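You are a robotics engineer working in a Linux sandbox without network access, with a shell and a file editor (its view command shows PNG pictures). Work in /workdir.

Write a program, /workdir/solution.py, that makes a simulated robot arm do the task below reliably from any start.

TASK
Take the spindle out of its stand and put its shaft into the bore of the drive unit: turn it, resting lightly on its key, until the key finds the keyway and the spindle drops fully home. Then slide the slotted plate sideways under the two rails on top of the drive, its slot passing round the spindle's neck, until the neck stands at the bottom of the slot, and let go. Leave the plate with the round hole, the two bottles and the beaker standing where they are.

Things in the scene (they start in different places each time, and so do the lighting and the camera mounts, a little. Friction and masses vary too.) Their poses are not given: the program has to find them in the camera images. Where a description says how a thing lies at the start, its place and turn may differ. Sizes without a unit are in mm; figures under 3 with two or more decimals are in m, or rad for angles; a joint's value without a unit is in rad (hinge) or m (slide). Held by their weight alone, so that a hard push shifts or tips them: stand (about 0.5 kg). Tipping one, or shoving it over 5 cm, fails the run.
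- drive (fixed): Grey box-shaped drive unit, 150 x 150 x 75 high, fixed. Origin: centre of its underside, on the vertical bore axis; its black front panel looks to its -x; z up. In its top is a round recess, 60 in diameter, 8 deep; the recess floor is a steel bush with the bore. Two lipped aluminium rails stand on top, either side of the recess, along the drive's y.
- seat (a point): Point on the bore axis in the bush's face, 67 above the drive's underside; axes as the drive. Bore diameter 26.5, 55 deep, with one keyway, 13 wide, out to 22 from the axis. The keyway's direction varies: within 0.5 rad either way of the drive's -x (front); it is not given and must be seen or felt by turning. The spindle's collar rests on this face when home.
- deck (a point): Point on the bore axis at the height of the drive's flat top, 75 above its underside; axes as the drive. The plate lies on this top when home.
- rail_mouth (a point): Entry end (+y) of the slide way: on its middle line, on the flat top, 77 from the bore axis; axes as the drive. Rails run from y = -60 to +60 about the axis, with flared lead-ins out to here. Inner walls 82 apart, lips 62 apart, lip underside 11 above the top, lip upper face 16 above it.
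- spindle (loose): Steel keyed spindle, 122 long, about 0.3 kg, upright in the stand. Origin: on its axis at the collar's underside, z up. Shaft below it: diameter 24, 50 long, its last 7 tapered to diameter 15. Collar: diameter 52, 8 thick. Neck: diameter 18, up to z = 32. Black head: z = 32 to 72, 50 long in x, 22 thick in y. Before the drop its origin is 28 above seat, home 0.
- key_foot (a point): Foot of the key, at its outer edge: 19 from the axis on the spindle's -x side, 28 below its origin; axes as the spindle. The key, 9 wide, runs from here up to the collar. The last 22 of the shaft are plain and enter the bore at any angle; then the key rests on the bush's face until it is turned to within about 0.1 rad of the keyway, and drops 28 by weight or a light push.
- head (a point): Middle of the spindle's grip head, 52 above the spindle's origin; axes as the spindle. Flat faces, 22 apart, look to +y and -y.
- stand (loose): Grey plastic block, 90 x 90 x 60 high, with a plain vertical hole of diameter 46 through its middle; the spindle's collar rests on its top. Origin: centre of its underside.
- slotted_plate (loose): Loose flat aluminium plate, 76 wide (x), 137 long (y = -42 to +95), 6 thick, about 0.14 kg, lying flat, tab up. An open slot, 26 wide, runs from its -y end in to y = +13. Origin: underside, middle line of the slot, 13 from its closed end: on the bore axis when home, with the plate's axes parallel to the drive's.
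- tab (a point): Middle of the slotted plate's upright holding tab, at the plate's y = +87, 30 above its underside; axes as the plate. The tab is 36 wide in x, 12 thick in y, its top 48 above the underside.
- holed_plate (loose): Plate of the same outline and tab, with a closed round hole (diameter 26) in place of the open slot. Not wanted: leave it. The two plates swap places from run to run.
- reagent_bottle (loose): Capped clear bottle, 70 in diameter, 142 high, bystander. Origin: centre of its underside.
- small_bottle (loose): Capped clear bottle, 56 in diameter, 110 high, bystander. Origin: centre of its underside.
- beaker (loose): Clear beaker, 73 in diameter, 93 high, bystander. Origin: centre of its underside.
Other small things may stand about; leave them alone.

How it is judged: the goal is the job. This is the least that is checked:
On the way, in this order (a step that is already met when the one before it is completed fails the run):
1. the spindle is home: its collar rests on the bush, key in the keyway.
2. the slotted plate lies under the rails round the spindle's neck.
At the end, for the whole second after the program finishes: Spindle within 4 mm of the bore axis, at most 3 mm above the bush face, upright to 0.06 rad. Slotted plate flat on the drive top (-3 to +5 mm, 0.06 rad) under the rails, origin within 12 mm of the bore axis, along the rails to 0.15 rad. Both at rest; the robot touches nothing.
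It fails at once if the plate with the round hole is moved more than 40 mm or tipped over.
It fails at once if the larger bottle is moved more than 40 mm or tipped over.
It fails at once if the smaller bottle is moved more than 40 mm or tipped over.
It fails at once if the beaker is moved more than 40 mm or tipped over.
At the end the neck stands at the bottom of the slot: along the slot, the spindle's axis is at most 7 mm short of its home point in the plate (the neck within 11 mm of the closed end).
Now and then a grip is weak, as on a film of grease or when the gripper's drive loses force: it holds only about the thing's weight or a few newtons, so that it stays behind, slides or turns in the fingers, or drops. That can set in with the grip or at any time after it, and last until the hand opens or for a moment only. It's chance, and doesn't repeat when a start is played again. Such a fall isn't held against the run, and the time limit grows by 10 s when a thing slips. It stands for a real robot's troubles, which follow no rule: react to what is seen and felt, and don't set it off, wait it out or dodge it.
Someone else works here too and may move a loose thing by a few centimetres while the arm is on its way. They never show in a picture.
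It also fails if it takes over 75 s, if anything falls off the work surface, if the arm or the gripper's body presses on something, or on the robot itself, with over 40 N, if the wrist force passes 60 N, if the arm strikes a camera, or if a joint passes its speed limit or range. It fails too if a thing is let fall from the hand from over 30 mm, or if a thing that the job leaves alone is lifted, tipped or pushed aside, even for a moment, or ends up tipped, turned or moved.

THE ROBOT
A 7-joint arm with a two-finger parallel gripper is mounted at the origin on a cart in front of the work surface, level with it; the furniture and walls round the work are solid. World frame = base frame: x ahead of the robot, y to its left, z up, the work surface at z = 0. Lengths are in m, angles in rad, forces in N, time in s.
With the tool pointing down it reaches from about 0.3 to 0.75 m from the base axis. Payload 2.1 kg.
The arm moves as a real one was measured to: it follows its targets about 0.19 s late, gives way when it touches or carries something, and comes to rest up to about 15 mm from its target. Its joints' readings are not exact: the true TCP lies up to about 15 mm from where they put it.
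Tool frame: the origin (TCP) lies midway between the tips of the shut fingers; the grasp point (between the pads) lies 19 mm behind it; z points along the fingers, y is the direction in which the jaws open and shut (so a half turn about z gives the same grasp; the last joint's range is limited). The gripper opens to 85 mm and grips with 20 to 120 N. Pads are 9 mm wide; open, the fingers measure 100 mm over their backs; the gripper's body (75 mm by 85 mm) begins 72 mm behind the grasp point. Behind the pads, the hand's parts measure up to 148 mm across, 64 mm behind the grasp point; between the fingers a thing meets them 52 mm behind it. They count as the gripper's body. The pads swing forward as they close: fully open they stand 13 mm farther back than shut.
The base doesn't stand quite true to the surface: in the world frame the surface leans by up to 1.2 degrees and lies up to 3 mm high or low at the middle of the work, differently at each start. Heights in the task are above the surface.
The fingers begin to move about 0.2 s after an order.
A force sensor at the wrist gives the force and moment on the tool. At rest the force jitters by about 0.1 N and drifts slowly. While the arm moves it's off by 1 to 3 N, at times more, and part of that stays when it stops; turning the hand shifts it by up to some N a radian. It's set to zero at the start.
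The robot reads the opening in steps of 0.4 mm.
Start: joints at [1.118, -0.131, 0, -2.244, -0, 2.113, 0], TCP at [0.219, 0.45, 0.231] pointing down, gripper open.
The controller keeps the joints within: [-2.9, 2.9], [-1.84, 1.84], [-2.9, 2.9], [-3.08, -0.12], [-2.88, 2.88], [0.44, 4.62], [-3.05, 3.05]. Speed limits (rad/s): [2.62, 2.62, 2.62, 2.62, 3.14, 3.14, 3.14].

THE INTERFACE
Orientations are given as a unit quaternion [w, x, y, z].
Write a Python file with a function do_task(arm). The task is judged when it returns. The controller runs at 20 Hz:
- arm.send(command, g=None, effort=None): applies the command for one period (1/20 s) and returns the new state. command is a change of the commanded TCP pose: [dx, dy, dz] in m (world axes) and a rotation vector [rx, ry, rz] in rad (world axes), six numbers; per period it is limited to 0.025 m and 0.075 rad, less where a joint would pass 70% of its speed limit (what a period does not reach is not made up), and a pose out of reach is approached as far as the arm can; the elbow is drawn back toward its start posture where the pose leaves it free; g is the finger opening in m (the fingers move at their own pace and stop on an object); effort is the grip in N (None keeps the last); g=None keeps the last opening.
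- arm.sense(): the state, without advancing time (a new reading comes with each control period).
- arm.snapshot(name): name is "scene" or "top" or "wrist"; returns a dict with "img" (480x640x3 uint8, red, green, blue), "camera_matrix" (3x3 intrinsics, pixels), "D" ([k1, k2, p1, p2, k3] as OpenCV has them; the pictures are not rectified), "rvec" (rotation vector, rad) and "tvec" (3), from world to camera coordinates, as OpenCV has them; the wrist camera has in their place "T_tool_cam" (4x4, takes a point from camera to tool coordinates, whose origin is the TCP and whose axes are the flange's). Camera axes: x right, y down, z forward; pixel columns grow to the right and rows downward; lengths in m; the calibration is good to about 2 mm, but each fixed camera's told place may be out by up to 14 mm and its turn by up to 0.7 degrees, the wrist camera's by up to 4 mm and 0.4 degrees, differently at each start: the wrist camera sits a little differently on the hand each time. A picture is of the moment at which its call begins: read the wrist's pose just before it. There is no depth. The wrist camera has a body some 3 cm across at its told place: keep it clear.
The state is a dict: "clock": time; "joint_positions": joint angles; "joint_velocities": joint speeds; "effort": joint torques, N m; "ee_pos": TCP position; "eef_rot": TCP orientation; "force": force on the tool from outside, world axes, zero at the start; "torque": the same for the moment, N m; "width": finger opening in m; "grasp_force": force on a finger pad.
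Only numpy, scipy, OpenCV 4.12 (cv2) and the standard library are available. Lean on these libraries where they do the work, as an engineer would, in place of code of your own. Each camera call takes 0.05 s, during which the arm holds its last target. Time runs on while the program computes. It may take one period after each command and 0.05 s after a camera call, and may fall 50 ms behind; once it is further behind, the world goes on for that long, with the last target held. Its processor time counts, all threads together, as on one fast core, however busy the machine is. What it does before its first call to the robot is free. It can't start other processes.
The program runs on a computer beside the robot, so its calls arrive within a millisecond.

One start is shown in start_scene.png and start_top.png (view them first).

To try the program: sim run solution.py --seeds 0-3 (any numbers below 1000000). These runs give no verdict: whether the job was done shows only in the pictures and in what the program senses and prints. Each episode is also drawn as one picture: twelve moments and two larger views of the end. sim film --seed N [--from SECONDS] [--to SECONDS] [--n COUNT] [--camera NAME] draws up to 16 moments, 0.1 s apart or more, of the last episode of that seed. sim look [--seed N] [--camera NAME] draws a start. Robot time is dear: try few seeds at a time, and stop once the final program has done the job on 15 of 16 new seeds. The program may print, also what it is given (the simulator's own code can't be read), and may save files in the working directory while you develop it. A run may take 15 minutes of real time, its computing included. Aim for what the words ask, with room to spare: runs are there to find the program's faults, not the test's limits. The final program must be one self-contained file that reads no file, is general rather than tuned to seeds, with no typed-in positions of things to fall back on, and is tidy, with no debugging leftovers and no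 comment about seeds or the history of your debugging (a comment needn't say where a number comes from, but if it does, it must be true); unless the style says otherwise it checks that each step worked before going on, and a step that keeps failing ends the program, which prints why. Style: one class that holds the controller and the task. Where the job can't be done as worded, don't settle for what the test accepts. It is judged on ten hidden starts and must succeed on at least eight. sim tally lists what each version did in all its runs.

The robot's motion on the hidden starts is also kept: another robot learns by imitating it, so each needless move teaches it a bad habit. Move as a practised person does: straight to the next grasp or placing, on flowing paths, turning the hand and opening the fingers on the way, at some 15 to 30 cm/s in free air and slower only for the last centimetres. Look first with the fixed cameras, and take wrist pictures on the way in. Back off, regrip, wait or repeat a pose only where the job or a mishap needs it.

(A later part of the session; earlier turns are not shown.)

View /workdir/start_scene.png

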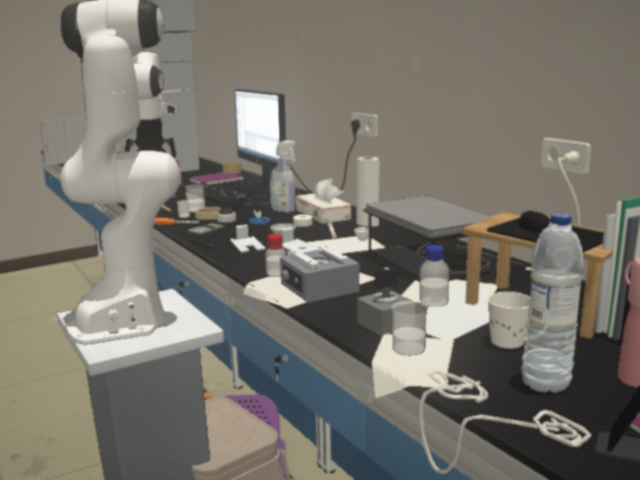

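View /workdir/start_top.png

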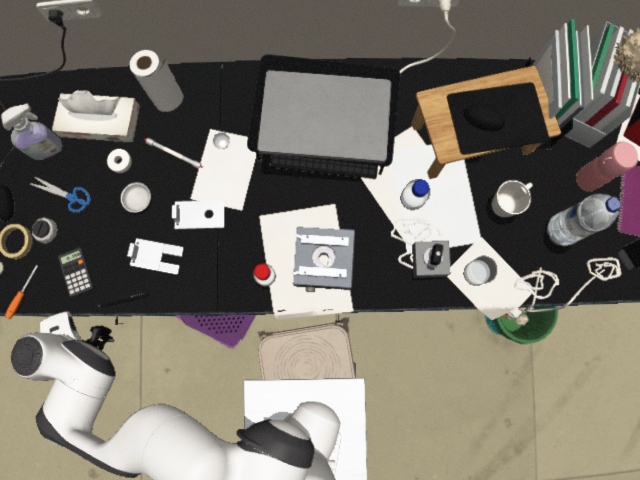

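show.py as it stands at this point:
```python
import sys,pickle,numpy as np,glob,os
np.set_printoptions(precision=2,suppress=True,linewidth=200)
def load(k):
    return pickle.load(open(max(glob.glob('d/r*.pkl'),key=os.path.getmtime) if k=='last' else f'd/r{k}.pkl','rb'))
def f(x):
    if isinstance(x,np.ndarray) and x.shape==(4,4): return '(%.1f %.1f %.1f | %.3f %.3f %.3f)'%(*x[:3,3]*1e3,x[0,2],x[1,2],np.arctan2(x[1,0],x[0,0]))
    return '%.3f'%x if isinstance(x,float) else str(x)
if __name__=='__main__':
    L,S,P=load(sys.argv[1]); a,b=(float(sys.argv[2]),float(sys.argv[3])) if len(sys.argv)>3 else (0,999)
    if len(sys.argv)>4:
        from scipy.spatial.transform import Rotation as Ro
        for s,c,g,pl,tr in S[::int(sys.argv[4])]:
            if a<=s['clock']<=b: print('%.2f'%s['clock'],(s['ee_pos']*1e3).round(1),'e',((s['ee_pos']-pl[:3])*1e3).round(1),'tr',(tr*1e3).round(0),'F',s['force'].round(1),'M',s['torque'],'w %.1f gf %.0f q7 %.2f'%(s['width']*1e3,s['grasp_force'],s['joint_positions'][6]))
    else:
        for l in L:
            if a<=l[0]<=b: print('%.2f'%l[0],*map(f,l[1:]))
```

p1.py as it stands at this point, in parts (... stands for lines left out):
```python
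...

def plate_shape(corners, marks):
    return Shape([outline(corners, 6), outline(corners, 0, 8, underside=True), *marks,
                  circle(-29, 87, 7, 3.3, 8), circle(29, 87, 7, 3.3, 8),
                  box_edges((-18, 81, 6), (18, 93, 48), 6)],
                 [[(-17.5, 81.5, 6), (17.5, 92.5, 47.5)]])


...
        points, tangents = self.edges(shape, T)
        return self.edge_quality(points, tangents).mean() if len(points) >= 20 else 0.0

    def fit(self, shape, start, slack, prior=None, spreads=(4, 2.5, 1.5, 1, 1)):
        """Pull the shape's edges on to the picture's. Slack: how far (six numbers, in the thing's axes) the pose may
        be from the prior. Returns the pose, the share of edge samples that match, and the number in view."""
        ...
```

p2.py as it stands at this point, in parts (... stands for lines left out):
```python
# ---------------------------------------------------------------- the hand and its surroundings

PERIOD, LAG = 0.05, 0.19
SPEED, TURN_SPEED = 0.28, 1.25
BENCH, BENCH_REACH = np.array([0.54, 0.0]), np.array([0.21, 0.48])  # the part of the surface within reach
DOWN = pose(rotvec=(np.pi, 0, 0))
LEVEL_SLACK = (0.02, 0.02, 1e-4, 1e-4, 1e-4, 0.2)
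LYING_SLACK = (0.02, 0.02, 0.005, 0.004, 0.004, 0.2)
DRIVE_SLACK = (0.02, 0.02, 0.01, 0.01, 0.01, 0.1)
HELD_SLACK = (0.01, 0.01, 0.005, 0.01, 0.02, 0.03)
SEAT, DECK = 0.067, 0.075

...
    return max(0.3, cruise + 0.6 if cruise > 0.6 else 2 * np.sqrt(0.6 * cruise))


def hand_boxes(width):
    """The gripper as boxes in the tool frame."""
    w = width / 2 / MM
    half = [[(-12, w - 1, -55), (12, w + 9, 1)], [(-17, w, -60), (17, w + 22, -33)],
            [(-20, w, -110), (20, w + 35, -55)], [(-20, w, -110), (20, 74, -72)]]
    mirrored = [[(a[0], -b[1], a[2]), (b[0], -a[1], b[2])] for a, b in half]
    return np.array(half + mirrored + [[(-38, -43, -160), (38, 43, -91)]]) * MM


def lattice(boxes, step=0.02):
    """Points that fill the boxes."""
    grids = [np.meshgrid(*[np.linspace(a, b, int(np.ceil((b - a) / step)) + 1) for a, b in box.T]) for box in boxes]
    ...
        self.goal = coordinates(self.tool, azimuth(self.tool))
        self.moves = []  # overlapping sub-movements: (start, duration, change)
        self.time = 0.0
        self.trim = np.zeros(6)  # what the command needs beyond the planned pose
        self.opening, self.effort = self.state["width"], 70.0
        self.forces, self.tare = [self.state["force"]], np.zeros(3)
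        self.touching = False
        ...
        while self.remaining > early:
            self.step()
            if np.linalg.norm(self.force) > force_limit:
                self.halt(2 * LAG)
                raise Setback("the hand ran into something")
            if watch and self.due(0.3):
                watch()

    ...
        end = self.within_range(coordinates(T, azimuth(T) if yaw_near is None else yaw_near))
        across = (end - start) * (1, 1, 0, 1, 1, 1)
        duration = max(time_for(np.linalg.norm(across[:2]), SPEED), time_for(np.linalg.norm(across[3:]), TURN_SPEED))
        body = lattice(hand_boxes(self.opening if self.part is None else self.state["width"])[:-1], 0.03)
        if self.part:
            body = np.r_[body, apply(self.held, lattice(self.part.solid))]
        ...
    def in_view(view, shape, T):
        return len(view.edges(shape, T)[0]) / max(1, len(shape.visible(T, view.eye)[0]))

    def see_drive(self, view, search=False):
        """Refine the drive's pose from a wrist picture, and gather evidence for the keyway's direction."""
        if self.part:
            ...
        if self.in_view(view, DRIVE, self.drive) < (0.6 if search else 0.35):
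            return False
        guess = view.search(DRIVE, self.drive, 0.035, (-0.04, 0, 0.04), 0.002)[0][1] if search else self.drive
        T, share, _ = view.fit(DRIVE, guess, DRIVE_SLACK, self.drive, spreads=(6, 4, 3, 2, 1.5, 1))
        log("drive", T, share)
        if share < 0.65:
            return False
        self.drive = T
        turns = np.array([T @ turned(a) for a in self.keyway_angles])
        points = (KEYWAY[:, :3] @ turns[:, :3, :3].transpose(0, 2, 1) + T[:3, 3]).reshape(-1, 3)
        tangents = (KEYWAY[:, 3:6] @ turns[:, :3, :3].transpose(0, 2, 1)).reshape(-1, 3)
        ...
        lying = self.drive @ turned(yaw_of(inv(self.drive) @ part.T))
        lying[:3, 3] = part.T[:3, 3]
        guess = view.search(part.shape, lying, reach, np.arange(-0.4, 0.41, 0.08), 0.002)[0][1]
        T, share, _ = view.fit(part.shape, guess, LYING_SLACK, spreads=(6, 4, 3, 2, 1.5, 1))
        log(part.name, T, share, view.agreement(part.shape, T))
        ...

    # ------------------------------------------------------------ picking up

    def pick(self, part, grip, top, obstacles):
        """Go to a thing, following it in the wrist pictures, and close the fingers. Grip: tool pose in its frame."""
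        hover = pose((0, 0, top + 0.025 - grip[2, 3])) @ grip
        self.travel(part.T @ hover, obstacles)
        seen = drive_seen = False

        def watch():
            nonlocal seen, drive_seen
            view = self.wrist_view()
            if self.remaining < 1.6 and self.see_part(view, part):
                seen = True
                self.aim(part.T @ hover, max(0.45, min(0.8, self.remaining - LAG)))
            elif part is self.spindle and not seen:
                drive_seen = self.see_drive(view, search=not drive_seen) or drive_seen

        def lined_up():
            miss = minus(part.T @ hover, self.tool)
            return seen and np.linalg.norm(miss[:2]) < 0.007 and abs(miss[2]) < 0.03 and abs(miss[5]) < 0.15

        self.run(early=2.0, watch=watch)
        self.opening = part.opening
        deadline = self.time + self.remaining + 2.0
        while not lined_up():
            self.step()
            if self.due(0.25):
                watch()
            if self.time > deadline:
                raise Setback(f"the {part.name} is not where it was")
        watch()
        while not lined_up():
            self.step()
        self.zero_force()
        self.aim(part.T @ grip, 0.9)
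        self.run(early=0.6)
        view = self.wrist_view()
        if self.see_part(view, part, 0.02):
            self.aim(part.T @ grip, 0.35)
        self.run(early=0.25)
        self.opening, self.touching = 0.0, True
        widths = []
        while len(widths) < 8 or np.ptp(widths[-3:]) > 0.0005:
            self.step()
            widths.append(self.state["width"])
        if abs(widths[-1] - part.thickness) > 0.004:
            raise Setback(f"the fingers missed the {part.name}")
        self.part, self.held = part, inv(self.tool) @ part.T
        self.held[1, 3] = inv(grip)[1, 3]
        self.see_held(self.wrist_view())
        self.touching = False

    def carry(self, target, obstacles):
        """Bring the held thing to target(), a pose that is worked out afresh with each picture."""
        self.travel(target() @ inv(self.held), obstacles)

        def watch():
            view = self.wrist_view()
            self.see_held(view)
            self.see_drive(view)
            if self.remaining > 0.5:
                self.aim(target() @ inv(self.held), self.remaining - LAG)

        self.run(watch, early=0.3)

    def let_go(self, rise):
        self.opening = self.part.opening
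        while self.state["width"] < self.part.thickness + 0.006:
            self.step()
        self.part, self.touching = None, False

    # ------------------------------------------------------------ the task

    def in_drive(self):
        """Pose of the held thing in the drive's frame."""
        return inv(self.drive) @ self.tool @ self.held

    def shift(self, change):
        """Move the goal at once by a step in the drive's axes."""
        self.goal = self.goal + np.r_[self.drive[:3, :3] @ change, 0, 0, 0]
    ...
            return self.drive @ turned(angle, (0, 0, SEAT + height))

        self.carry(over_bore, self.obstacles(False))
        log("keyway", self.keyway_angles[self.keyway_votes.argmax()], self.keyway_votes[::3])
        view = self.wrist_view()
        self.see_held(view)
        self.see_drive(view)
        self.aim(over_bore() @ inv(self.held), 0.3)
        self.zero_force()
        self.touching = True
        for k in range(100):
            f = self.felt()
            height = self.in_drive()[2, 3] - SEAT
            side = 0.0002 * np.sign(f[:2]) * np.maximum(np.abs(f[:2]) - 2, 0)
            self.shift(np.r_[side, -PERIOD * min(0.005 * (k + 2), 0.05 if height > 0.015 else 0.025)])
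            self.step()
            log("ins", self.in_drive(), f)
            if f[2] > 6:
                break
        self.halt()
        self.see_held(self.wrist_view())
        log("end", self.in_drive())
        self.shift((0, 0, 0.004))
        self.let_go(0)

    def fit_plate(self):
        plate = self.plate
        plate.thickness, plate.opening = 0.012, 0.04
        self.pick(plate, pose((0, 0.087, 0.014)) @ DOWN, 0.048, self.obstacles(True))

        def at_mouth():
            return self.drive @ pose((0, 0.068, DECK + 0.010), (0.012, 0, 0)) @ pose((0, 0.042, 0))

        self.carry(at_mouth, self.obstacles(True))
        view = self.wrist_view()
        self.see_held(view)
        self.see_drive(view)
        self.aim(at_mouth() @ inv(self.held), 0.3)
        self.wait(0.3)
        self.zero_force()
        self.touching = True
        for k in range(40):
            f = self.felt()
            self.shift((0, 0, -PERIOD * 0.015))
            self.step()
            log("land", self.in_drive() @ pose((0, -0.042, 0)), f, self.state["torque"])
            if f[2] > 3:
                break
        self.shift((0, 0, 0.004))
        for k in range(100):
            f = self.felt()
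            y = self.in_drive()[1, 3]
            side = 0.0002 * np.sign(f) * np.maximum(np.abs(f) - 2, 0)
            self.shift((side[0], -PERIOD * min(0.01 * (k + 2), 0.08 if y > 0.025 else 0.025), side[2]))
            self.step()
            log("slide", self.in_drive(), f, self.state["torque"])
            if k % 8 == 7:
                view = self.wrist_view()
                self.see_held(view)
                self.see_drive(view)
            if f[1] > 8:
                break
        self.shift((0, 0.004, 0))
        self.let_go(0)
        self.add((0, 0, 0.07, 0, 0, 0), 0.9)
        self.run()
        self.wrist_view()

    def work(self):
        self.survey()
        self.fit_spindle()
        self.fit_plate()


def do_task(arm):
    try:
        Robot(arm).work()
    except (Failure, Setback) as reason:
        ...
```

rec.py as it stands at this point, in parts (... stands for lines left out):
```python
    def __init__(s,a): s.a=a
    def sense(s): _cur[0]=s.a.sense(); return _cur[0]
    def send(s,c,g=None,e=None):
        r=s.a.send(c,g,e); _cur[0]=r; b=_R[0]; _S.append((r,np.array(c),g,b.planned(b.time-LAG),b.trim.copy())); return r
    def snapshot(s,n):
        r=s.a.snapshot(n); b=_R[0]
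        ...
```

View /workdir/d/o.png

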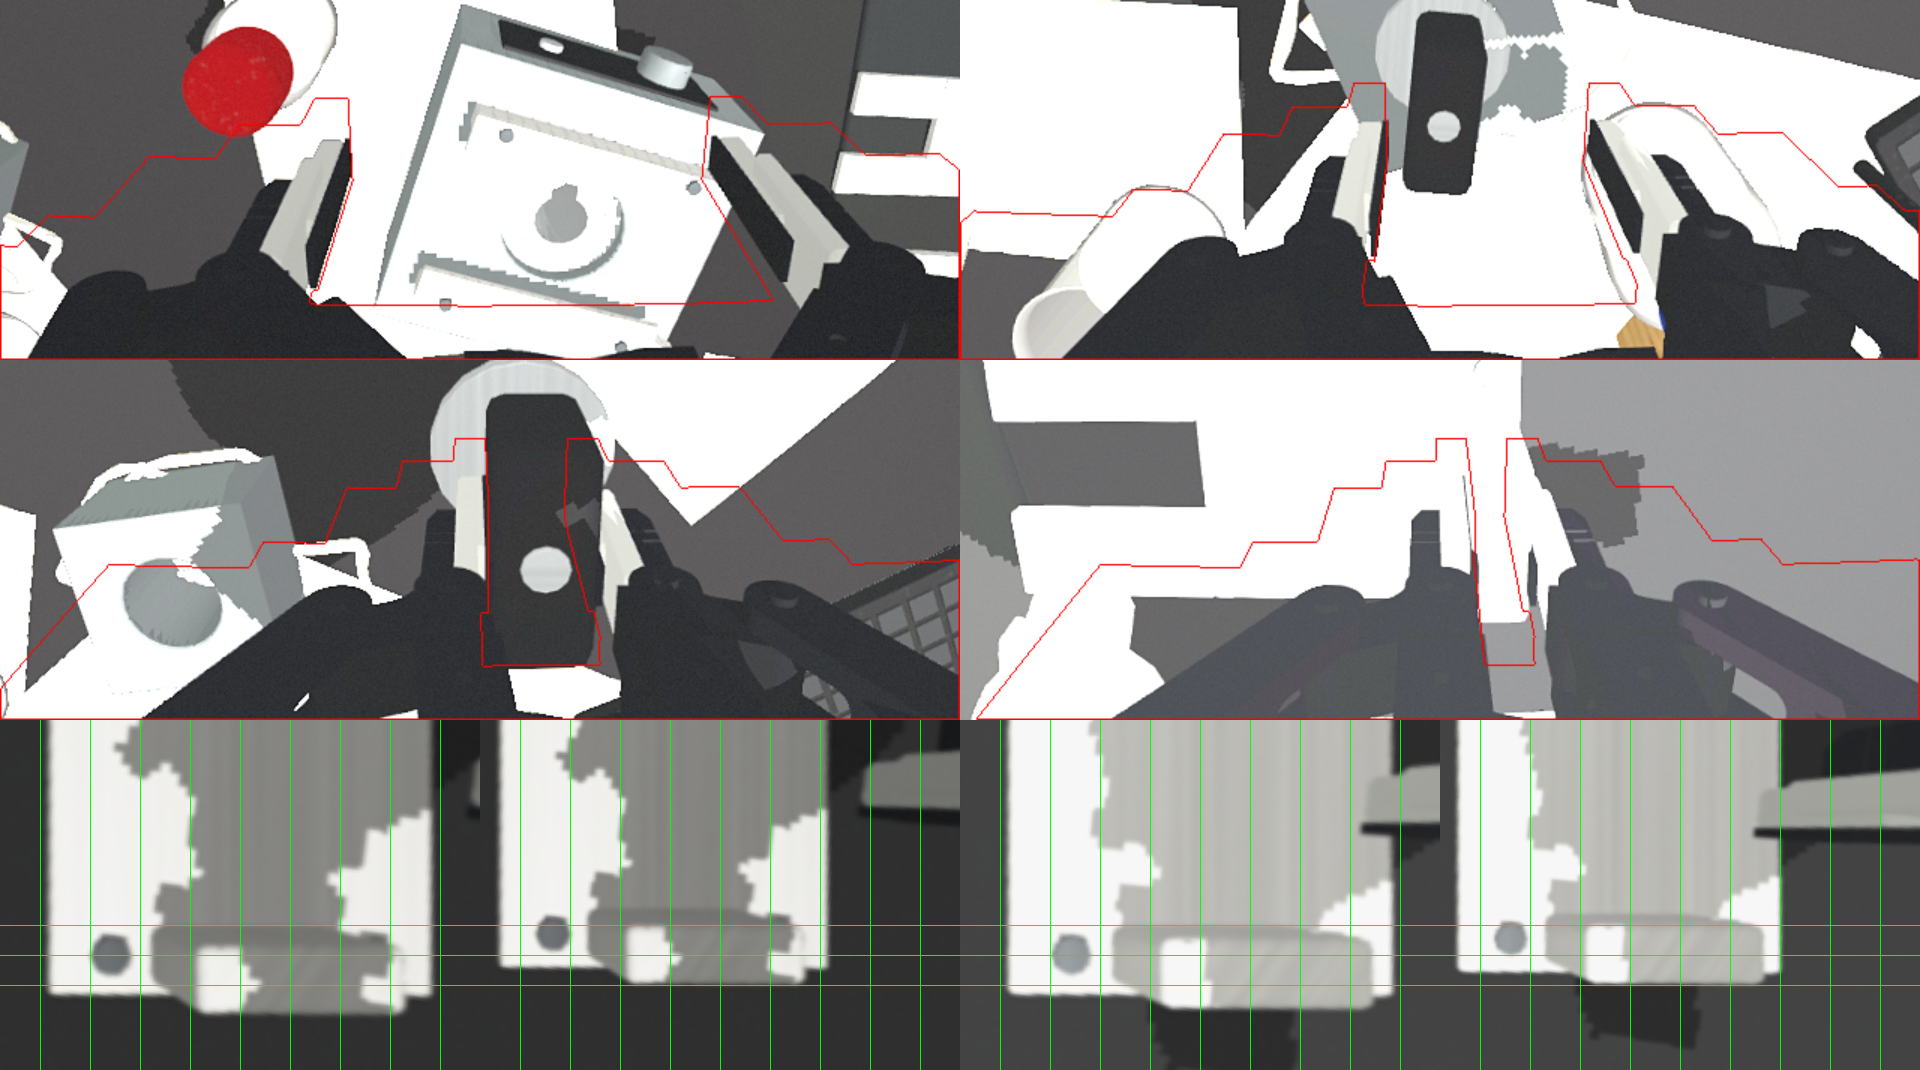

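```bash
cd /workdir; python3 - <<'E'
s=open('p1.py').read()
s=s.replace("circle(-29, 87, 7, 3.3, 8), circle(29, 87, 7, 3.3, 8)","circle(-26, 87, 6.5, 3.8, 8), circle(26, 87, 6.5, 3.8, 8)")
s=s.replace("box_edges((-18, 81, 6), (18, 93, 48), 6)],\n                 [[(-17.5, 81.5, 6), (17.5, 92.5, 47.5)]]","box_edges((-17.6, 81.4, 6), (17.6, 92.6, 47.6), 8)],\n                 [[(-17, 82, 6), (17, 92, 47)]]")
open('p1.py','w').write(s)
s=open('p2.py').read()
def rep(a,b,new):
    global s
    i=s.index(a);j=s.index(b,i);s=s[:i]+new+s[j:]
rep("def hand_boxes","def lattice",'''def hand_boxes(width):
    """The fingers and their links as boxes in the tool frame."""
    w, back = width / 2 / MM, 13 * (width / 0.085) ** 2
    half = [[(-6, w, -60), (6, w + 8, 1 - back)], [(-8, w, -70), (8, w + 16, -22 - back)],
            [(-12, w, -110), (12, w + 16, -50)], [(-12, w, -110), (12, w + 34, -59)],
            [(-12, w, -110), (12, min(w + 48, 74), -72)], [(-12, w, -110), (12, 74, -83)]]
    return np.array(half + [[(a[0], -b[1], a[2]), (b[0], -a[1], b[2])] for a, b in half]) * MM


''')
s=s.replace('''self.state["width"])[:-1], 0.03)''','''self.state["width"]), 0.03)''')
s=s.replace("        self.trim = np.zeros(6)  #","        self.expected = np.array([self.goal] * 3)  # the last planned pose, then through two lags like the arm's\n        self.trim = np.zeros(6)  #")
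rep("    def halt","    def run(",'''    def halt(self):
        """End the motion where the arm is expected to be by now."""
        self.goal, self.moves = self.expected[2].copy(), []

    def step(self):
        """One control period: follow the plan, and trim away the arm's sag and friction unless it touches something."""
        for _ in range(min(10, round((self.state["clock"] - self.clock) / PERIOD))):
            for k in (1, 2):
                self.expected[k] += 0.35 * (self.expected[k - 1] - self.expected[k])
        self.clock = self.state["clock"]
        self.time += PERIOD
        self.moves = [m for m in self.moves if m[0] + m[1] + LAG > self.time]
        error = np.clip(minus(tool_pose(self.expected[2]), self.tool), -TRIM_LIMIT, TRIM_LIMIT)
        if not self.touching:
            slow = 1 / (1 + (np.linalg.norm((self.expected[1] - self.expected[2])[:2]) / 0.004) ** 2)
            self.trim[:3] += PERIOD * (3.0 * slow * error[:3] - 2.0 * (1 - slow) * self.trim[:3])
            self.trim[3:] += PERIOD * 3.0 * error[3:]
            self.trim = np.clip(self.trim, -TRIM_LIMIT, TRIM_LIMIT)
            self.nudge = 0.5 * error
        self.expected[0] = self.planned(self.time)
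        change = minus(plus(tool_pose(self.expected[0]), self.trim + self.nudge), self.command)
        change[:3] /= max(1, np.linalg.norm(change[:3]) / 0.02)
        change[3:] /= max(1, np.linalg.norm(change[3:]) / 0.074)
        self.command = plus(self.command, change)
        self.state = self.arm.send(change, self.opening, self.effort)
        self.forces = self.forces[-7:] + [self.state["force"]]

''')
s=s.replace("self.halt(2 * LAG)","self.halt()")
s=s.replace("SPEED, TURN_SPEED = 0.28, 1.25","SPEED, TURN_SPEED = 0.30, 1.35\nTRIM_LIMIT = np.array([0.015] * 3 + [0.05] * 3)")
s=s.replace("        self.opening, self.effort =","        self.nudge = np.zeros(6)\n        self.drive_seen = False\n        self.opening, self.effort =")
s=s.replace("self.due(0.3)","self.due(0.35)")
rep("    def see_drive","        turns = np.array",'''    def see_drive(self, view):
        """Refine the drive's pose from a wrist picture, and gather evidence for the keyway's direction."""
        if self.part:
            view.blockers.append((self.tool @ self.held, np.r_[self.part.solid, self.part.shape.boxes]))
        if self.in_view(view, DRIVE, self.drive) < (0.3 if self.drive_seen else 0.45):
            return False
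        T, share = self.drive, 0.0
        if self.drive_seen:
            T, share, _ = view.fit(DRIVE, self.drive, DRIVE_SLACK)
        if share < 0.7:
            matches = [view.search(DRIVE, pose((0, 0, dz)) @ self.drive, 0.03, [0.0], 0.002)[0]
                       for dz in np.linspace(-0.018, 0.018, 5)]
            T, share, _ = view.fit(DRIVE, max(matches, key=lambda match: match[0])[1], (0.02,) * 5 + (0.1,))
        log("drive", T, share, self.in_view(view, DRIVE, self.drive))
        if share < 0.7:
            return False
        if not self.drive_seen:  # the top camera's error is much the same for everything
            offset = pose(T[:3, 3] - self.drive[:3, 3])
            self.stand, self.other_plate, self.plate.T = offset @ self.stand, offset @ self.other_plate, offset @ self.plate.T
            self.plate.T[2, 3] = apply(T, apply(inv(T), self.plate.T[:3, 3]) * (1, 1, 0))[2]
        self.drive, self.drive_seen = T, True
''')
s=s.replace("DRIVE_SLACK = (0.02, 0.02, 0.01, 0.01, 0.01, 0.1)","DRIVE_SLACK = (0.01, 0.01, 0.003, 0.003, 0.003, 0.02)")
s=s.replace(", spreads=(6, 4, 3, 2, 1.5, 1))",")")
s=s.replace("self.part.shape, self.tool @ self.held, HELD_SLACK)","self.part.shape, self.tool @ self.held, HELD_SLACK, self.tool @ self.gripped)")
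s=s.replace("HELD_SLACK = (0.01, 0.01, 0.005, 0.01, 0.02, 0.03)","HELD_SLACK = (0.01, 0.01, 0.003, 0.003, 0.005, 0.02)")
rep("    def pick(","    def in_drive",'''    def pick(self, part, grip, top, obstacles):
        """Go to a thing, following it in the wrist pictures, and close the fingers. Grip: tool pose in its frame."""
        hover = pose((0, 0, top + 0.02 - grip[2, 3])) @ grip
        self.travel(part.T @ hover, obstacles)
        seen = False
        deadline = self.time + self.remaining + 2.0
        while True:
            self.step()
            if self.remaining < 2.0:
                self.opening = part.opening
            miss = minus(part.T @ hover, self.tool)
            lined_up = np.linalg.norm(miss[:2]) < 0.012 and abs(miss[2]) < 0.04 and abs(miss[5]) < 0.15
            near = np.linalg.norm(miss[:2]) < 0.12 and self.remaining < 1.5
            if near and self.due(0.15 if lined_up else 0.4):
                before = part.T
                if self.see_part(self.wrist_view(), part, 0.03 if seen and not lined_up else 0.05):
                    seen = True
                    if lined_up and np.linalg.norm(minus(part.T @ hover, before @ hover)[:2]) < 0.006:
                        break
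                    self.aim(part.T @ hover, 0.5)
            elif part is self.spindle and self.due(0.5) and self.drive_ahead():
                self.see_drive(self.wrist_view())
            if self.time > deadline:
                raise Setback(f"the {part.name} is not where it was")
        self.zero_force()
        descent = np.r_[(part.T @ grip)[:3, 3] - (part.T @ hover)[:3, 3], 0, 0, 0]
        self.aim(part.T @ hover, 0.4)
        self.add(descent, 0.8, max(0.0, self.remaining - LAG - 0.45))
        self.run(early=0.7)
        if self.see_part(self.wrist_view(), part, 0.02):
            self.aim(part.T @ grip, 0.35)
        self.run(early=0.2)
        self.opening = 0.0
        widths = []
        while len(widths) < 7 or np.ptp(widths[-3:]) > 0.0005:
            self.step()
            widths.append(self.state["width"])
            self.touching = self.state["grasp_force"] > 0
        if abs(widths[-1] - part.thickness) > 0.004:
            raise Setback(f"the fingers missed the {part.name}")
        log("griperr", inv(part.T @ grip) @ self.tool)
        held = inv(self.tool) @ part.T
        self.part, self.held = part, held
        self.gripped = pose(held[:3, 3] * (1, 0, 1) + inv(grip)[:3, 3] * (0, 1, 0)) @ pose(rotvec=(0, minus(held, inv(grip))[4], 0))
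        self.gripped[:3, :3] = self.gripped[:3, :3] @ inv(grip)[:3, :3]
        self.held = self.gripped
        self.see_held(self.wrist_view())
        self.touching = False

    def drive_ahead(self):
        return np.linalg.norm((self.drive - self.tool)[:2, 3]) < 0.2

    def carry(self, target, obstacles):
        """Bring the held thing to target(), a pose that is worked out afresh with each picture."""
        self.travel(target() @ inv(self.held), obstacles)

        def watch():
            self.look()
            self.aim(target() @ inv(self.held), max(0.35, self.remaining - LAG - 0.3))

        self.run(watch, early=0.35)

    def look(self):
        view = self.wrist_view()
        self.see_held(view)
        return self.see_drive(view)

    def let_go(self):
        self.opening = self.part.opening
        while self.state["width"] < self.part.thickness + 0.003:
            self.step()
        self.part, self.touching = None, False

    # ------------------------------------------------------------ the task

''')
rep("        log(\"keyway\"","    def work",'''        log("keyway", self.keyway_angles[self.keyway_votes.argmax()], self.keyway_votes[::3])
        self.line_up(over_bore, np.array([0, 0, -0.05]), 0.0025)
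        self.zero_force()
        for k in range(150):
            f = self.felt()
            height = self.in_drive()[2, 3] - SEAT
            self.touching = np.linalg.norm(f) > 3.5
            side = 0.00015 * np.sign(f[:2]) * np.maximum(np.abs(f[:2]) - 2.5, 0)
            speed = 0.04 if height > 0.012 else 0.025
            self.shift(np.r_[side, -PERIOD * speed * np.clip(1.5 - f[2] / 4, -1, 1)])
            self.step()
            log("ins", self.in_drive(), f)
            if f[2] > 5 and height < 0.005:
                break
        else:
            raise Failure("stuck")
        self.halt()
        self.look()
        log("end", self.in_drive())
        self.let_go()

    def line_up(self, target, point, tolerance):
        """Wait, if need be, until the given point of the held thing is over its place at target()."""
        for _ in range(30):
            miss = apply(self.tool @ self.held, point) - apply(target(), point)
            log("miss", miss * 1e3)
            if np.linalg.norm(miss[:2]) < tolerance and miss[2] < 0.015:
                return
            self.step()
            if self.due(0.3):
                self.look()
                self.aim(target() @ inv(self.held), 0.3)

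    def fit_plate(self):
        plate = self.plate
        plate.thickness, plate.opening = 0.012, 0.04
        self.pick(plate, pose((0, 0.087, 0.016)) @ DOWN, 0.048, self.obstacles(True))

        def at_mouth():
            return self.drive @ pose((0, 0.068, DECK + 0.008), (0.012, 0, 0)) @ pose((0, 0.042, 0))

        self.carry(at_mouth, self.obstacles(True))
        self.line_up(at_mouth, np.array([0, -0.042, 0]), 0.003)
        self.zero_force()
        for k in range(40):
            f = self.felt()
            self.touching = np.linalg.norm(f) > 2
            self.shift((0, 0, -PERIOD * 0.015))
            self.step()
            log("land", self.in_drive() @ pose((0, -0.042, 0)), f, self.state["torque"])
            if f[2] > 3:
                break
        self.halt()
        self.shift((0, 0, 0.002))
        self.touching = True
        for k in range(100):
            f = self.felt()
            y = self.in_drive()[1, 3]
            side = 0.00015 * np.sign(f) * np.maximum(np.abs(f) - 2, 0)
            self.shift((side[0], -PERIOD * min(0.01 * (k + 2), 0.08 if y > 0.025 else 0.025), side[2]))
            self.step()
            log("slide", self.in_drive(), f, self.state["torque"])
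            if k % 8 == 7:
                self.look()
            if f[1] > 8:
                break
        self.halt()
        self.let_go()
        self.add((0, 0, 0.07, 0, 0, 0), 0.9)
        self.run()
        self.wrist_view()

''')
open('p2.py','w').write(s)
s=open('p1.py').read()
s=s.replace("spreads=(4, 2.5, 1.5, 1, 1)","spreads=(6, 4, 3, 2, 1.5, 1)")
open('p1.py','w').write(s)
E
sed -i 's/b.planned(b.time-LAG)/b.expected[2]+.35*(b.expected[1]+.35*(b.expected[0]-b.expected[1])-b.expected[2])/' rec.py
cat p1.py p2.py rec.py > dev.py; sim run dev.py --seeds 0; python3 show.py last
```

```text
seed 0: ran (24.08 s, 0.63 s of it while the program computed)
  peaks (forces smoothed over 0.04 s; joint_speed as a share of its limit): {'wrist_N': 9.18, 'joint_speed': 0.29}
  printed:
    rec -0.0253 t=22.7
seed 0 drawn, picture: /workdir/pics/film_33_0.png
1 run
2.18 drive (483.5 48.5 12.6 | -0.021 0.000 -0.292) 0.986 0.573
2.68 drive (482.5 45.7 9.3 | -0.021 0.000 -0.289) 0.929 0.882
3.18 drive (479.7 43.8 6.4 | -0.019 0.002 -0.289) 0.994 0.552
4.08 spindle (494.0 -326.6 68.0 | -0.016 0.005 -0.859) 0.712 0.7261739
4.23 spindle (493.8 -326.8 67.3 | -0.014 0.005 -0.848) 0.654 0.71774524
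4.58 spindle (494.2 -327.5 65.6 | -0.012 0.008 -0.848) 0.704 0.7435829
5.68 griperr (3.3 -2.2 -1.4 | 0.004 -0.015 0.005)
5.68 held (-4.4 -0.5 34.5 | -0.008 0.004 -0.004) 0.802 86
6.03 held (-4.3 -0.5 34.6 | -0.007 0.004 -0.001) 0.791 86
6.38 held (-4.4 -0.5 34.6 | -0.008 0.003 -0.001) 0.767 86
6.73 held (-4.2 -0.6 34.7 | -0.008 0.004 0.001) 0.837 86
7.08 held (-4.4 -0.5 34.4 | -0.008 0.004 -0.004) 0.791 86
7.43 held (-4.4 -0.5 34.3 | -0.008 0.004 -0.003) 0.791 86
7.43 drive (478.1 41.3 5.3 | -0.018 0.003 -0.290) 0.993 0.453
7.78 held (-4.3 -0.6 34.4 | -0.008 0.004 -0.003) 0.779 86
7.78 drive (479.7 42.6 7.2 | -0.017 0.005 -0.289) 0.970 0.905
8.13 held (-4.2 -0.6 34.5 | -0.007 0.004 -0.000) 0.837 86
8.13 drive (480.9 43.6 9.2 | -0.018 0.005 -0.289) 0.942 0.707
8.48 held (-4.1 -0.5 34.6 | -0.006 0.004 0.000) 0.860 86
8.48 drive (481.0 44.0 9.6 | -0.019 0.006 -0.288) 0.949 0.668
8.73 keyway 0.240 [0.89 0.84 1.12 0.94 0.75 1.01 1.12 1.   0.92 0.91 1.04 0.97 1.2  3.03 3.64 2.65 1.32 1.17 1.22 1.27 0.97]
8.73 miss [-1.74 -4.38  4.71]
8.78 held (-4.0 -0.6 34.8 | -0.006 0.004 0.000) 0.835 85
8.78 drive (481.2 44.8 9.7 | -0.020 0.006 -0.288) 0.885 0.623
8.78 miss [-2.52 -4.24  0.34]
8.88 miss [-3.54 -2.73 -5.05]
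8.93 miss [-3.7  -2.29 -6.32]
8.98 miss [-3.76 -2.06 -6.72]
9.03 miss [-3.36 -1.98 -6.4 ]
9.08 held (-4.0 -0.5 34.8 | -0.005 0.004 0.001) 0.871 85
9.08 drive (481.1 44.9 9.6 | -0.021 0.006 -0.287) 0.902 0.627
9.08 miss [-2.32 -2.05 -5.67]
9.18 miss [ 0.28 -1.67 -3.65]
9.23 ins (1.6 -1.0 126.2 | -0.003 -0.000 0.241) [-0.3  -0.37  0.3 ]
9.28 ins (2.3 -0.5 126.9 | -0.004 -0.001 0.241) [-0.06  0.01  0.17]
9.33 ins (2.5 -0.3 127.1 | -0.005 -0.002 0.242) [0.06 0.13 0.31]
9.38 ins (2.4 -0.0 127.1 | -0.005 -0.002 0.242) [0.31 0.19 0.53]
9.43 ins (2.3 0.2 127.1 | -0.005 -0.002 0.243) [0.19 0.27 0.23]
9.48 ins (1.9 0.3 126.8 | -0.004 -0.002 0.243) [0.08 0.21 0.25]
9.53 ins (1.2 0.2 126.1 | -0.002 -0.001 0.243) [0.11 0.11 0.54]
9.58 ins (0.5 0.1 124.7 | -0.001 -0.001 0.244) [0.24 0.12 0.4 ]
9.63 ins (0.0 0.1 122.8 | -0.000 -0.001 0.244) [0.26 0.16 0.47]
9.68 ins (-0.3 0.1 120.2 | -0.000 -0.002 0.244) [0.48 0.1  0.81]
9.73 ins (-0.5 0.1 117.3 | -0.000 -0.002 0.244) [ 0.64 -0.    0.87]
9.78 ins (-0.7 0.1 114.1 | 0.000 -0.003 0.243) [0.23 0.   0.55]
9.83 ins (-0.9 0.1 110.9 | 0.001 -0.003 0.243) [-0.1   0.1   0.25]
9.88 ins (-0.8 0.2 108.0 | 0.001 -0.004 0.243) [-0.15  0.24  0.34]
9.93 ins (-0.4 0.6 105.5 | 0.001 -0.005 0.243) [0.03 0.54 0.07]
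9.98 ins (-0.5 0.8 103.2 | 0.002 -0.005 0.243) [-0.24  0.61 -0.27]
10.03 ins (-0.5 0.9 101.2 | 0.003 -0.005 0.243) [-0.81  0.43 -0.28]
10.08 ins (-0.5 0.9 99.4 | 0.004 -0.005 0.243) [-0.55  0.79 -0.56]
10.13 ins (-0.5 1.0 97.7 | 0.004 -0.005 0.243) [-0.04  0.95 -0.36]
10.18 ins (-0.3 1.1 96.2 | 0.004 -0.006 0.243) [ 0.22  0.64 -0.27]
10.23 ins (-0.2 1.2 94.7 | 0.004 -0.006 0.243) [ 0.11  0.56 -0.25]
10.28 ins (-0.1 1.3 93.0 | 0.003 -0.007 0.243) [-0.47  0.46  0.24]
10.33 ins (-0.1 1.4 91.3 | 0.002 -0.007 0.243) [-0.44  0.07  0.33]
10.38 ins (-0.3 1.4 89.4 | 0.002 -0.008 0.243) [ 0.14 -0.07  0.14]
10.43 ins (-0.5 1.5 87.4 | 0.002 -0.008 0.242) [0.1  0.07 0.07]
10.48 ins (-0.7 1.6 85.2 | 0.002 -0.008 0.241) [0.03 0.22 0.27]
10.53 ins (-1.0 1.6 83.0 | 0.003 -0.008 0.240) [0.35 0.28 0.43]
10.58 ins (-1.1 1.7 80.8 | 0.003 -0.008 0.239) [0.4  0.09 0.55]
10.63 ins (-1.1 1.7 78.6 | 0.003 -0.008 0.239) [ 0.21 -0.1   0.66]
10.68 ins (-1.1 1.6 76.5 | 0.003 -0.008 0.239) [ 0.48 -0.38  0.57]
10.73 ins (-1.0 1.4 74.3 | 0.003 -0.007 0.239) [ 0.68 -0.24  0.79]
10.78 ins (-0.7 1.3 72.4 | 0.003 -0.006 0.239) [ 0.45 -0.06  0.67]
10.83 ins (-0.5 1.2 70.6 | 0.002 -0.005 0.239) [-0.07 -0.4   0.25]
10.88 ins (-0.3 1.1 69.1 | 0.002 -0.004 0.239) [-0.33 -0.37  0.11]
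10.93 ins (-0.1 1.1 67.9 | 0.002 -0.003 0.239) [-0.06 -0.02  0.25]
10.98 ins (-0.0 1.1 66.7 | 0.002 -0.003 0.239) [0.18 0.06 0.16]
11.03 ins (0.0 1.2 65.7 | 0.002 -0.003 0.239) [ 0.31  0.19 -0.05]
11.08 ins (0.6 1.3 65.4 | 0.000 -0.003 0.240) [0.25 0.26 0.26]
11.13 ins (0.7 1.3 65.4 | -0.000 -0.003 0.239) [-0.21  0.29  0.71]
11.18 ins (0.7 1.3 65.3 | -0.001 -0.003 0.240) [-0.66  0.12  2.2 ]
11.23 ins (0.8 1.3 65.3 | -0.001 -0.003 0.239) [-0.96 -0.07  4.03]
11.28 ins (0.9 1.4 65.3 | -0.002 -0.003 0.240) [-1.41  0.15  5.51]
11.28 held (-4.3 -0.7 34.4 | -0.007 0.002 -0.002) 0.812 85
11.28 drive (480.5 46.9 9.6 | -0.020 0.006 -0.285) 0.961 0.616
11.28 end (1.6 -0.2 65.6 | -0.001 -0.004 0.241)
13.28 plate (467.9 266.7 11.0 | -0.020 0.006 -0.054) 0.933 0.9028421
13.68 plate (468.7 267.6 12.3 | -0.021 0.005 -0.054) 0.915 0.89902115
13.93 plate (468.3 268.9 12.8 | -0.023 0.003 -0.053) 0.907 0.8983408
14.28 plate (467.5 269.7 12.7 | -0.023 0.003 -0.052) 0.878 0.8897416
15.38 griperr (4.5 -3.6 -1.1 | 0.013 -0.003 -0.002)
15.38 held (-4.8 86.5 15.1 | -0.010 -0.000 -0.006) 0.746 169
15.73 held (-4.8 86.5 15.1 | -0.010 -0.000 -0.006) 0.740 169
16.08 held (-4.8 86.5 15.1 | -0.010 -0.000 -0.007) 0.722 169
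16.43 held (-4.4 86.6 15.6 | -0.013 0.001 -0.002) 0.751 169
16.78 held (-4.4 86.7 15.7 | -0.013 0.000 -0.002) 0.728 169
17.03 miss [-0.03  1.   24.43]
17.08 held (-4.4 86.7 15.7 | -0.012 0.001 -0.003) 0.722 169
17.08 miss [-0.96  0.6  22.6 ]
17.18 miss [-2.08  0.   14.83]
17.23 land (-2.1 67.0 93.0 | 0.011 -0.001 0.004) [-0.47  0.08  0.56] [ 0.07 -0.06 -0.02]
17.28 land (-2.1 66.6 88.3 | 0.011 -0.001 0.004) [-0.42 -0.01 -0.53] [ 0.07 -0.08 -0.01]
17.33 land (-2.0 66.5 84.1 | 0.011 -0.001 0.003) [-0.28 -0.12 -0.87] [ 0.06 -0.08 -0.02]
17.38 land (-1.6 66.5 80.9 | 0.010 -0.002 0.003) [-0.53  0.13 -1.3 ] [ 0.06 -0.08 -0.  ]
17.43 land (-1.1 66.7 78.9 | 0.009 -0.003 0.002) [-0.27 -0.17 -1.82] [ 0.07 -0.11  0.01]
17.48 land (-0.5 66.9 78.0 | 0.008 -0.004 0.001) [-0.31 -0.31 -1.99] [ 0.05 -0.09 -0.04]
17.53 land (-0.1 67.0 77.8 | 0.007 -0.005 0.001) [-0.27 -0.04 -1.97] [ 0.03 -0.06 -0.01]
17.58 land (0.4 67.3 77.8 | 0.006 -0.006 0.000) [-0.23  0.14 -1.61] [ 0.06 -0.08 -0.03]
17.63 land (0.6 67.6 77.8 | 0.005 -0.007 0.000) [-0.36  0.1  -1.25] [ 0.07 -0.07 -0.02]
17.68 land (0.8 67.7 77.9 | 0.005 -0.008 0.000) [-0.42  0.21 -1.16] [ 0.06 -0.05 -0.01]
17.73 land (1.0 67.9 77.8 | 0.004 -0.008 0.000) [-0.71  0.21 -0.95] [ 0.07 -0.08 -0.01]
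17.78 land (1.2 68.0 77.8 | 0.003 -0.009 0.000) [-0.83  0.13 -0.89] [ 0.06 -0.07 -0.01]
17.83 land (1.3 68.1 77.6 | 0.003 -0.009 0.000) [-0.58  0.11 -0.84] [ 0.07 -0.07 -0.02]
17.88 land (1.3 68.2 77.2 | 0.002 -0.010 0.000) [-0.54  0.21 -0.65] [ 0.05 -0.08 -0.02]
17.93 land (1.2 68.1 76.6 | 0.001 -0.010 0.000) [-0.46  0.39 -0.66] [-0.02 -0.06 -0.01]
17.98 land (1.1 68.0 76.1 | 0.001 -0.011 0.000) [-0.41  0.46 -0.04] [-0.16 -0.01  0.  ]
18.03 land (1.1 68.1 75.9 | 0.000 -0.011 0.000) [-0.62  0.55  1.42] [-0.28  0.1  -0.03]
18.08 land (1.1 68.1 75.8 | 0.000 -0.011 0.000) [-0.55  0.39  2.73] [-0.34  0.1  -0.02]
18.13 land (1.2 68.0 75.8 | -0.000 -0.012 0.000) [-0.25  0.21  3.15] [-0.33  0.11 -0.02]
18.18 slide (1.1 110.1 76.1 | -0.000 -0.012 0.000) [-0.29  0.23  3.36] [-0.32  0.13 -0.01]
18.23 slide (1.2 110.1 76.1 | -0.000 -0.012 0.000) [-0.35  0.24  3.68] [-0.36  0.16 -0.02]
18.28 slide (1.2 110.1 76.1 | -0.001 -0.012 0.000) [-0.3   0.18  3.86] [-0.33  0.15 -0.04]
18.33 slide (1.2 110.1 76.1 | -0.001 -0.012 0.000) [-0.29  0.2   3.68] [-0.24  0.16 -0.03]
18.38 slide (1.4 109.9 76.2 | -0.001 -0.012 0.000) [-0.29  0.32  3.46] [-0.16  0.15 -0.06]
18.43 slide (1.7 109.4 76.3 | -0.001 -0.012 0.000) [-0.29  0.79  3.54] [-0.1   0.09 -0.03]
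18.48 slide (2.0 108.3 76.3 | -0.000 -0.012 0.001) [-0.55  1.06  3.3 ] [-0.09  0.05 -0.04]
18.53 slide (2.4 106.4 76.2 | -0.000 -0.011 0.001) [-0.55  0.84  2.74] [-0.09  0.02 -0.03]
18.53 held (-4.5 86.9 15.1 | -0.012 0.001 -0.003) 0.734 169
18.63 slide (3.3 100.5 76.8 | 0.001 -0.011 0.001) [-0.49  0.92  2.95] [-0.1   0.   -0.03]
18.68 slide (3.8 97.3 76.8 | 0.001 -0.010 0.001) [-0.72  1.24  2.82] [-0.09  0.01 -0.01]
18.73 slide (4.1 94.0 76.8 | 0.001 -0.010 0.001) [-0.72  1.13  2.17] [-0.06 -0.01 -0.03]
18.78 slide (4.4 90.8 76.7 | 0.001 -0.010 0.001) [-0.46  0.89  2.48] [-0.08 -0.04 -0.03]
18.83 slide (4.6 87.3 76.7 | 0.001 -0.010 0.001) [-0.25  1.    2.95] [-0.05 -0.02 -0.02]
18.88 slide (4.7 83.6 76.7 | 0.001 -0.011 0.001) [-0.54  1.59  2.85] [-0.03 -0.   -0.04]
18.93 slide (4.7 79.8 76.6 | 0.002 -0.010 0.001) [-0.5   1.86  2.55] [-0.04 -0.01 -0.05]
18.98 slide (4.7 75.8 76.6 | 0.002 -0.010 0.000) [-0.2   1.57  2.04] [-0.06 -0.02 -0.03]
18.98 held (-4.4 86.8 15.3 | -0.011 0.003 -0.002) 0.686 169
19.08 slide (4.6 67.7 76.2 | 0.002 -0.009 -0.000) [-0.21  0.97  1.51] [-0.09 -0.03 -0.05]
19.13 slide (4.5 64.0 76.2 | 0.002 -0.008 -0.000) [-0.62  0.25  1.19] [-0.11 -0.05 -0.03]
19.18 slide (4.5 60.7 76.2 | 0.002 -0.008 -0.000) [-0.85 -0.23  1.29] [-0.1  -0.07 -0.02]
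19.23 slide (4.4 57.5 76.1 | 0.002 -0.008 0.000) [-0.86 -0.23  2.07] [-0.08 -0.06 -0.02]
19.28 slide (4.4 54.3 76.1 | 0.002 -0.008 0.000) [-1.2   0.45  2.34] [-0.07 -0.07 -0.  ]
19.33 slide (4.3 50.9 76.0 | 0.002 -0.008 0.001) [-1.22  0.69  1.83] [-0.08 -0.05 -0.03]
19.38 slide (4.3 47.2 76.0 | 0.003 -0.008 0.001) [-0.97  0.33  1.07] [-0.07 -0.07 -0.03]
19.43 slide (4.3 43.4 75.9 | 0.003 -0.008 0.001) [-0.68  0.28  0.97] [-0.05 -0.04 -0.02]
19.43 held (-4.4 86.7 15.2 | -0.012 0.002 -0.002) 0.604 169
19.43 drive (474.6 27.9 13.0 | -0.022 0.009 -0.288) 0.491 0.352
19.53 slide (4.2 35.4 76.0 | 0.005 -0.009 0.001) [-0.72  0.71  1.54] [-0.08 -0.05 -0.02]
19.58 slide (4.1 31.6 75.9 | 0.005 -0.009 0.000) [-0.82  0.46  1.64] [-0.08 -0.07 -0.02]
19.63 slide (4.1 28.3 75.9 | 0.005 -0.009 0.000) [-0.28  0.28  1.2 ] [-0.08 -0.06 -0.03]
19.68 slide (4.0 25.1 75.9 | 0.006 -0.009 0.000) [-0.35  0.85  1.28] [-0.08 -0.08 -0.02]
19.73 slide (4.0 21.9 75.9 | 0.006 -0.009 0.001) [-0.85  1.08  1.22] [-0.06 -0.06 -0.02]
19.78 slide (4.0 18.4 75.8 | 0.006 -0.009 0.001) [-0.85  0.85  1.34] [-0.07 -0.06 -0.04]
19.83 slide (3.9 14.8 75.8 | 0.006 -0.009 0.001) [-0.56  0.71  1.6 ] [-0.09 -0.05 -0.01]
19.88 slide (3.9 11.3 75.8 | 0.006 -0.009 0.001) [-0.58  0.35  1.01] [-0.11 -0.06 -0.02]
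19.88 held (-4.1 86.6 15.5 | -0.013 0.001 -0.006) 0.438 169
19.88 drive (479.8 47.9 12.9 | -0.017 0.004 -0.286) 0.635 0.356
19.98 slide (3.7 5.8 75.7 | 0.007 -0.009 0.001) [-0.95 -0.23  0.69] [-0.13 -0.08 -0.01]
20.03 slide (3.5 4.0 75.7 | 0.007 -0.009 0.000) [-0.52 -0.4   0.87] [-0.13 -0.08 -0.01]
20.08 slide (3.3 2.8 75.7 | 0.007 -0.009 0.001) [-0.12 -0.24  0.9 ] [-0.09 -0.12 -0.01]
20.13 slide (3.1 1.9 75.7 | 0.007 -0.009 0.001) [-0.23  0.15  0.65] [-0.07 -0.1   0.01]
20.18 slide (2.9 1.2 75.7 | 0.007 -0.009 0.001) [-0.11  0.31  0.8 ] [-0.06 -0.11  0.  ]
20.23 slide (2.8 0.4 75.7 | 0.007 -0.009 0.002) [-0.06  0.35  1.13] [-0.06 -0.09 -0.01]
20.28 slide (2.7 -0.5 75.7 | 0.007 -0.009 0.002) [-0.32  0.37  1.01] [-0.07 -0.09 -0.01]
20.33 slide (2.6 -1.5 75.7 | 0.007 -0.009 0.002) [-0.37  0.25  1.09] [-0.07 -0.08 -0.02]
20.33 held (-4.2 86.7 15.6 | -0.012 0.001 -0.004) 0.402 169
20.33 drive (480.8 47.1 10.3 | -0.012 0.003 -0.287) 0.733 0.408
20.43 slide (1.8 -4.1 74.9 | -0.001 -0.009 0.004) [-0.19  0.34  1.21] [-0.08 -0.1  -0.01]
20.48 slide (1.8 -5.1 74.9 | -0.001 -0.009 0.004) [-0.16  0.52  1.15] [ 0.16 -0.11 -0.01]
20.53 slide (1.9 -5.3 75.1 | -0.001 -0.011 0.003) [-0.35  0.81  1.24] [ 0.38 -0.18 -0.06]
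20.58 slide (1.9 -5.3 75.1 | -0.002 -0.012 0.003) [-0.29  1.51  1.15] [ 0.5  -0.23 -0.05]
20.63 slide (1.9 -5.4 75.1 | -0.002 -0.013 0.003) [-0.1   2.2   0.94] [ 0.59 -0.24 -0.04]
20.68 slide (1.9 -5.4 75.2 | -0.003 -0.014 0.003) [-0.13  2.53  0.87] [ 0.72 -0.26 -0.03]
20.73 slide (1.9 -5.5 75.2 | -0.004 -0.015 0.003) [-0.08  2.91  0.85] [ 0.89 -0.28 -0.03]
20.78 slide (2.0 -5.7 75.3 | -0.004 -0.017 0.003) [-0.36  3.57  0.81] [ 1.01 -0.31 -0.03]
20.78 held (-4.5 86.6 15.4 | -0.012 0.001 -0.002) 0.396 169
20.78 drive (480.7 46.9 10.2 | -0.012 0.003 -0.287) 0.748 0.438
20.88 slide (2.0 -5.7 75.6 | -0.005 -0.019 0.003) [-0.72  3.95  0.98] [ 1.33 -0.33 -0.05]
20.93 slide (2.0 -5.8 75.7 | -0.006 -0.020 0.003) [-0.61  4.43  1.1 ] [ 1.38 -0.35 -0.06]
20.98 slide (2.0 -5.9 75.8 | -0.006 -0.022 0.002) [-0.54  4.99  0.8 ] [ 1.51 -0.37 -0.06]
21.03 slide (2.0 -6.0 75.9 | -0.006 -0.023 0.002) [-0.58  5.24  0.84] [ 1.64 -0.39 -0.06]
21.08 slide (2.0 -6.1 76.0 | -0.007 -0.024 0.002) [-0.65  5.82  1.1 ] [ 1.79 -0.4  -0.05]
21.13 slide (2.1 -6.2 76.1 | -0.007 -0.025 0.002) [-0.6   6.31  1.11] [ 1.97 -0.44 -0.06]
21.18 slide (2.2 -6.3 76.2 | -0.008 -0.027 0.002) [-0.58  6.91  1.13] [ 2.11 -0.45 -0.06]
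21.23 slide (2.2 -6.5 76.3 | -0.008 -0.028 0.002) [-0.75  7.59  1.23] [ 2.28 -0.5  -0.08]
21.23 held (-5.0 86.5 15.6 | -0.011 0.001 0.005) 0.396 169
21.23 drive (480.6 46.7 10.2 | -0.013 0.003 -0.287) 0.800 0.448
21.33 slide (2.4 -6.5 76.6 | -0.009 -0.031 0.001) [-0.54  7.97  1.35] [ 2.53 -0.52 -0.09]
21.38 slide (2.3 -6.5 76.7 | -0.010 -0.032 0.001) [-0.43  8.61  1.28] [ 2.59 -0.58 -0.08]
```

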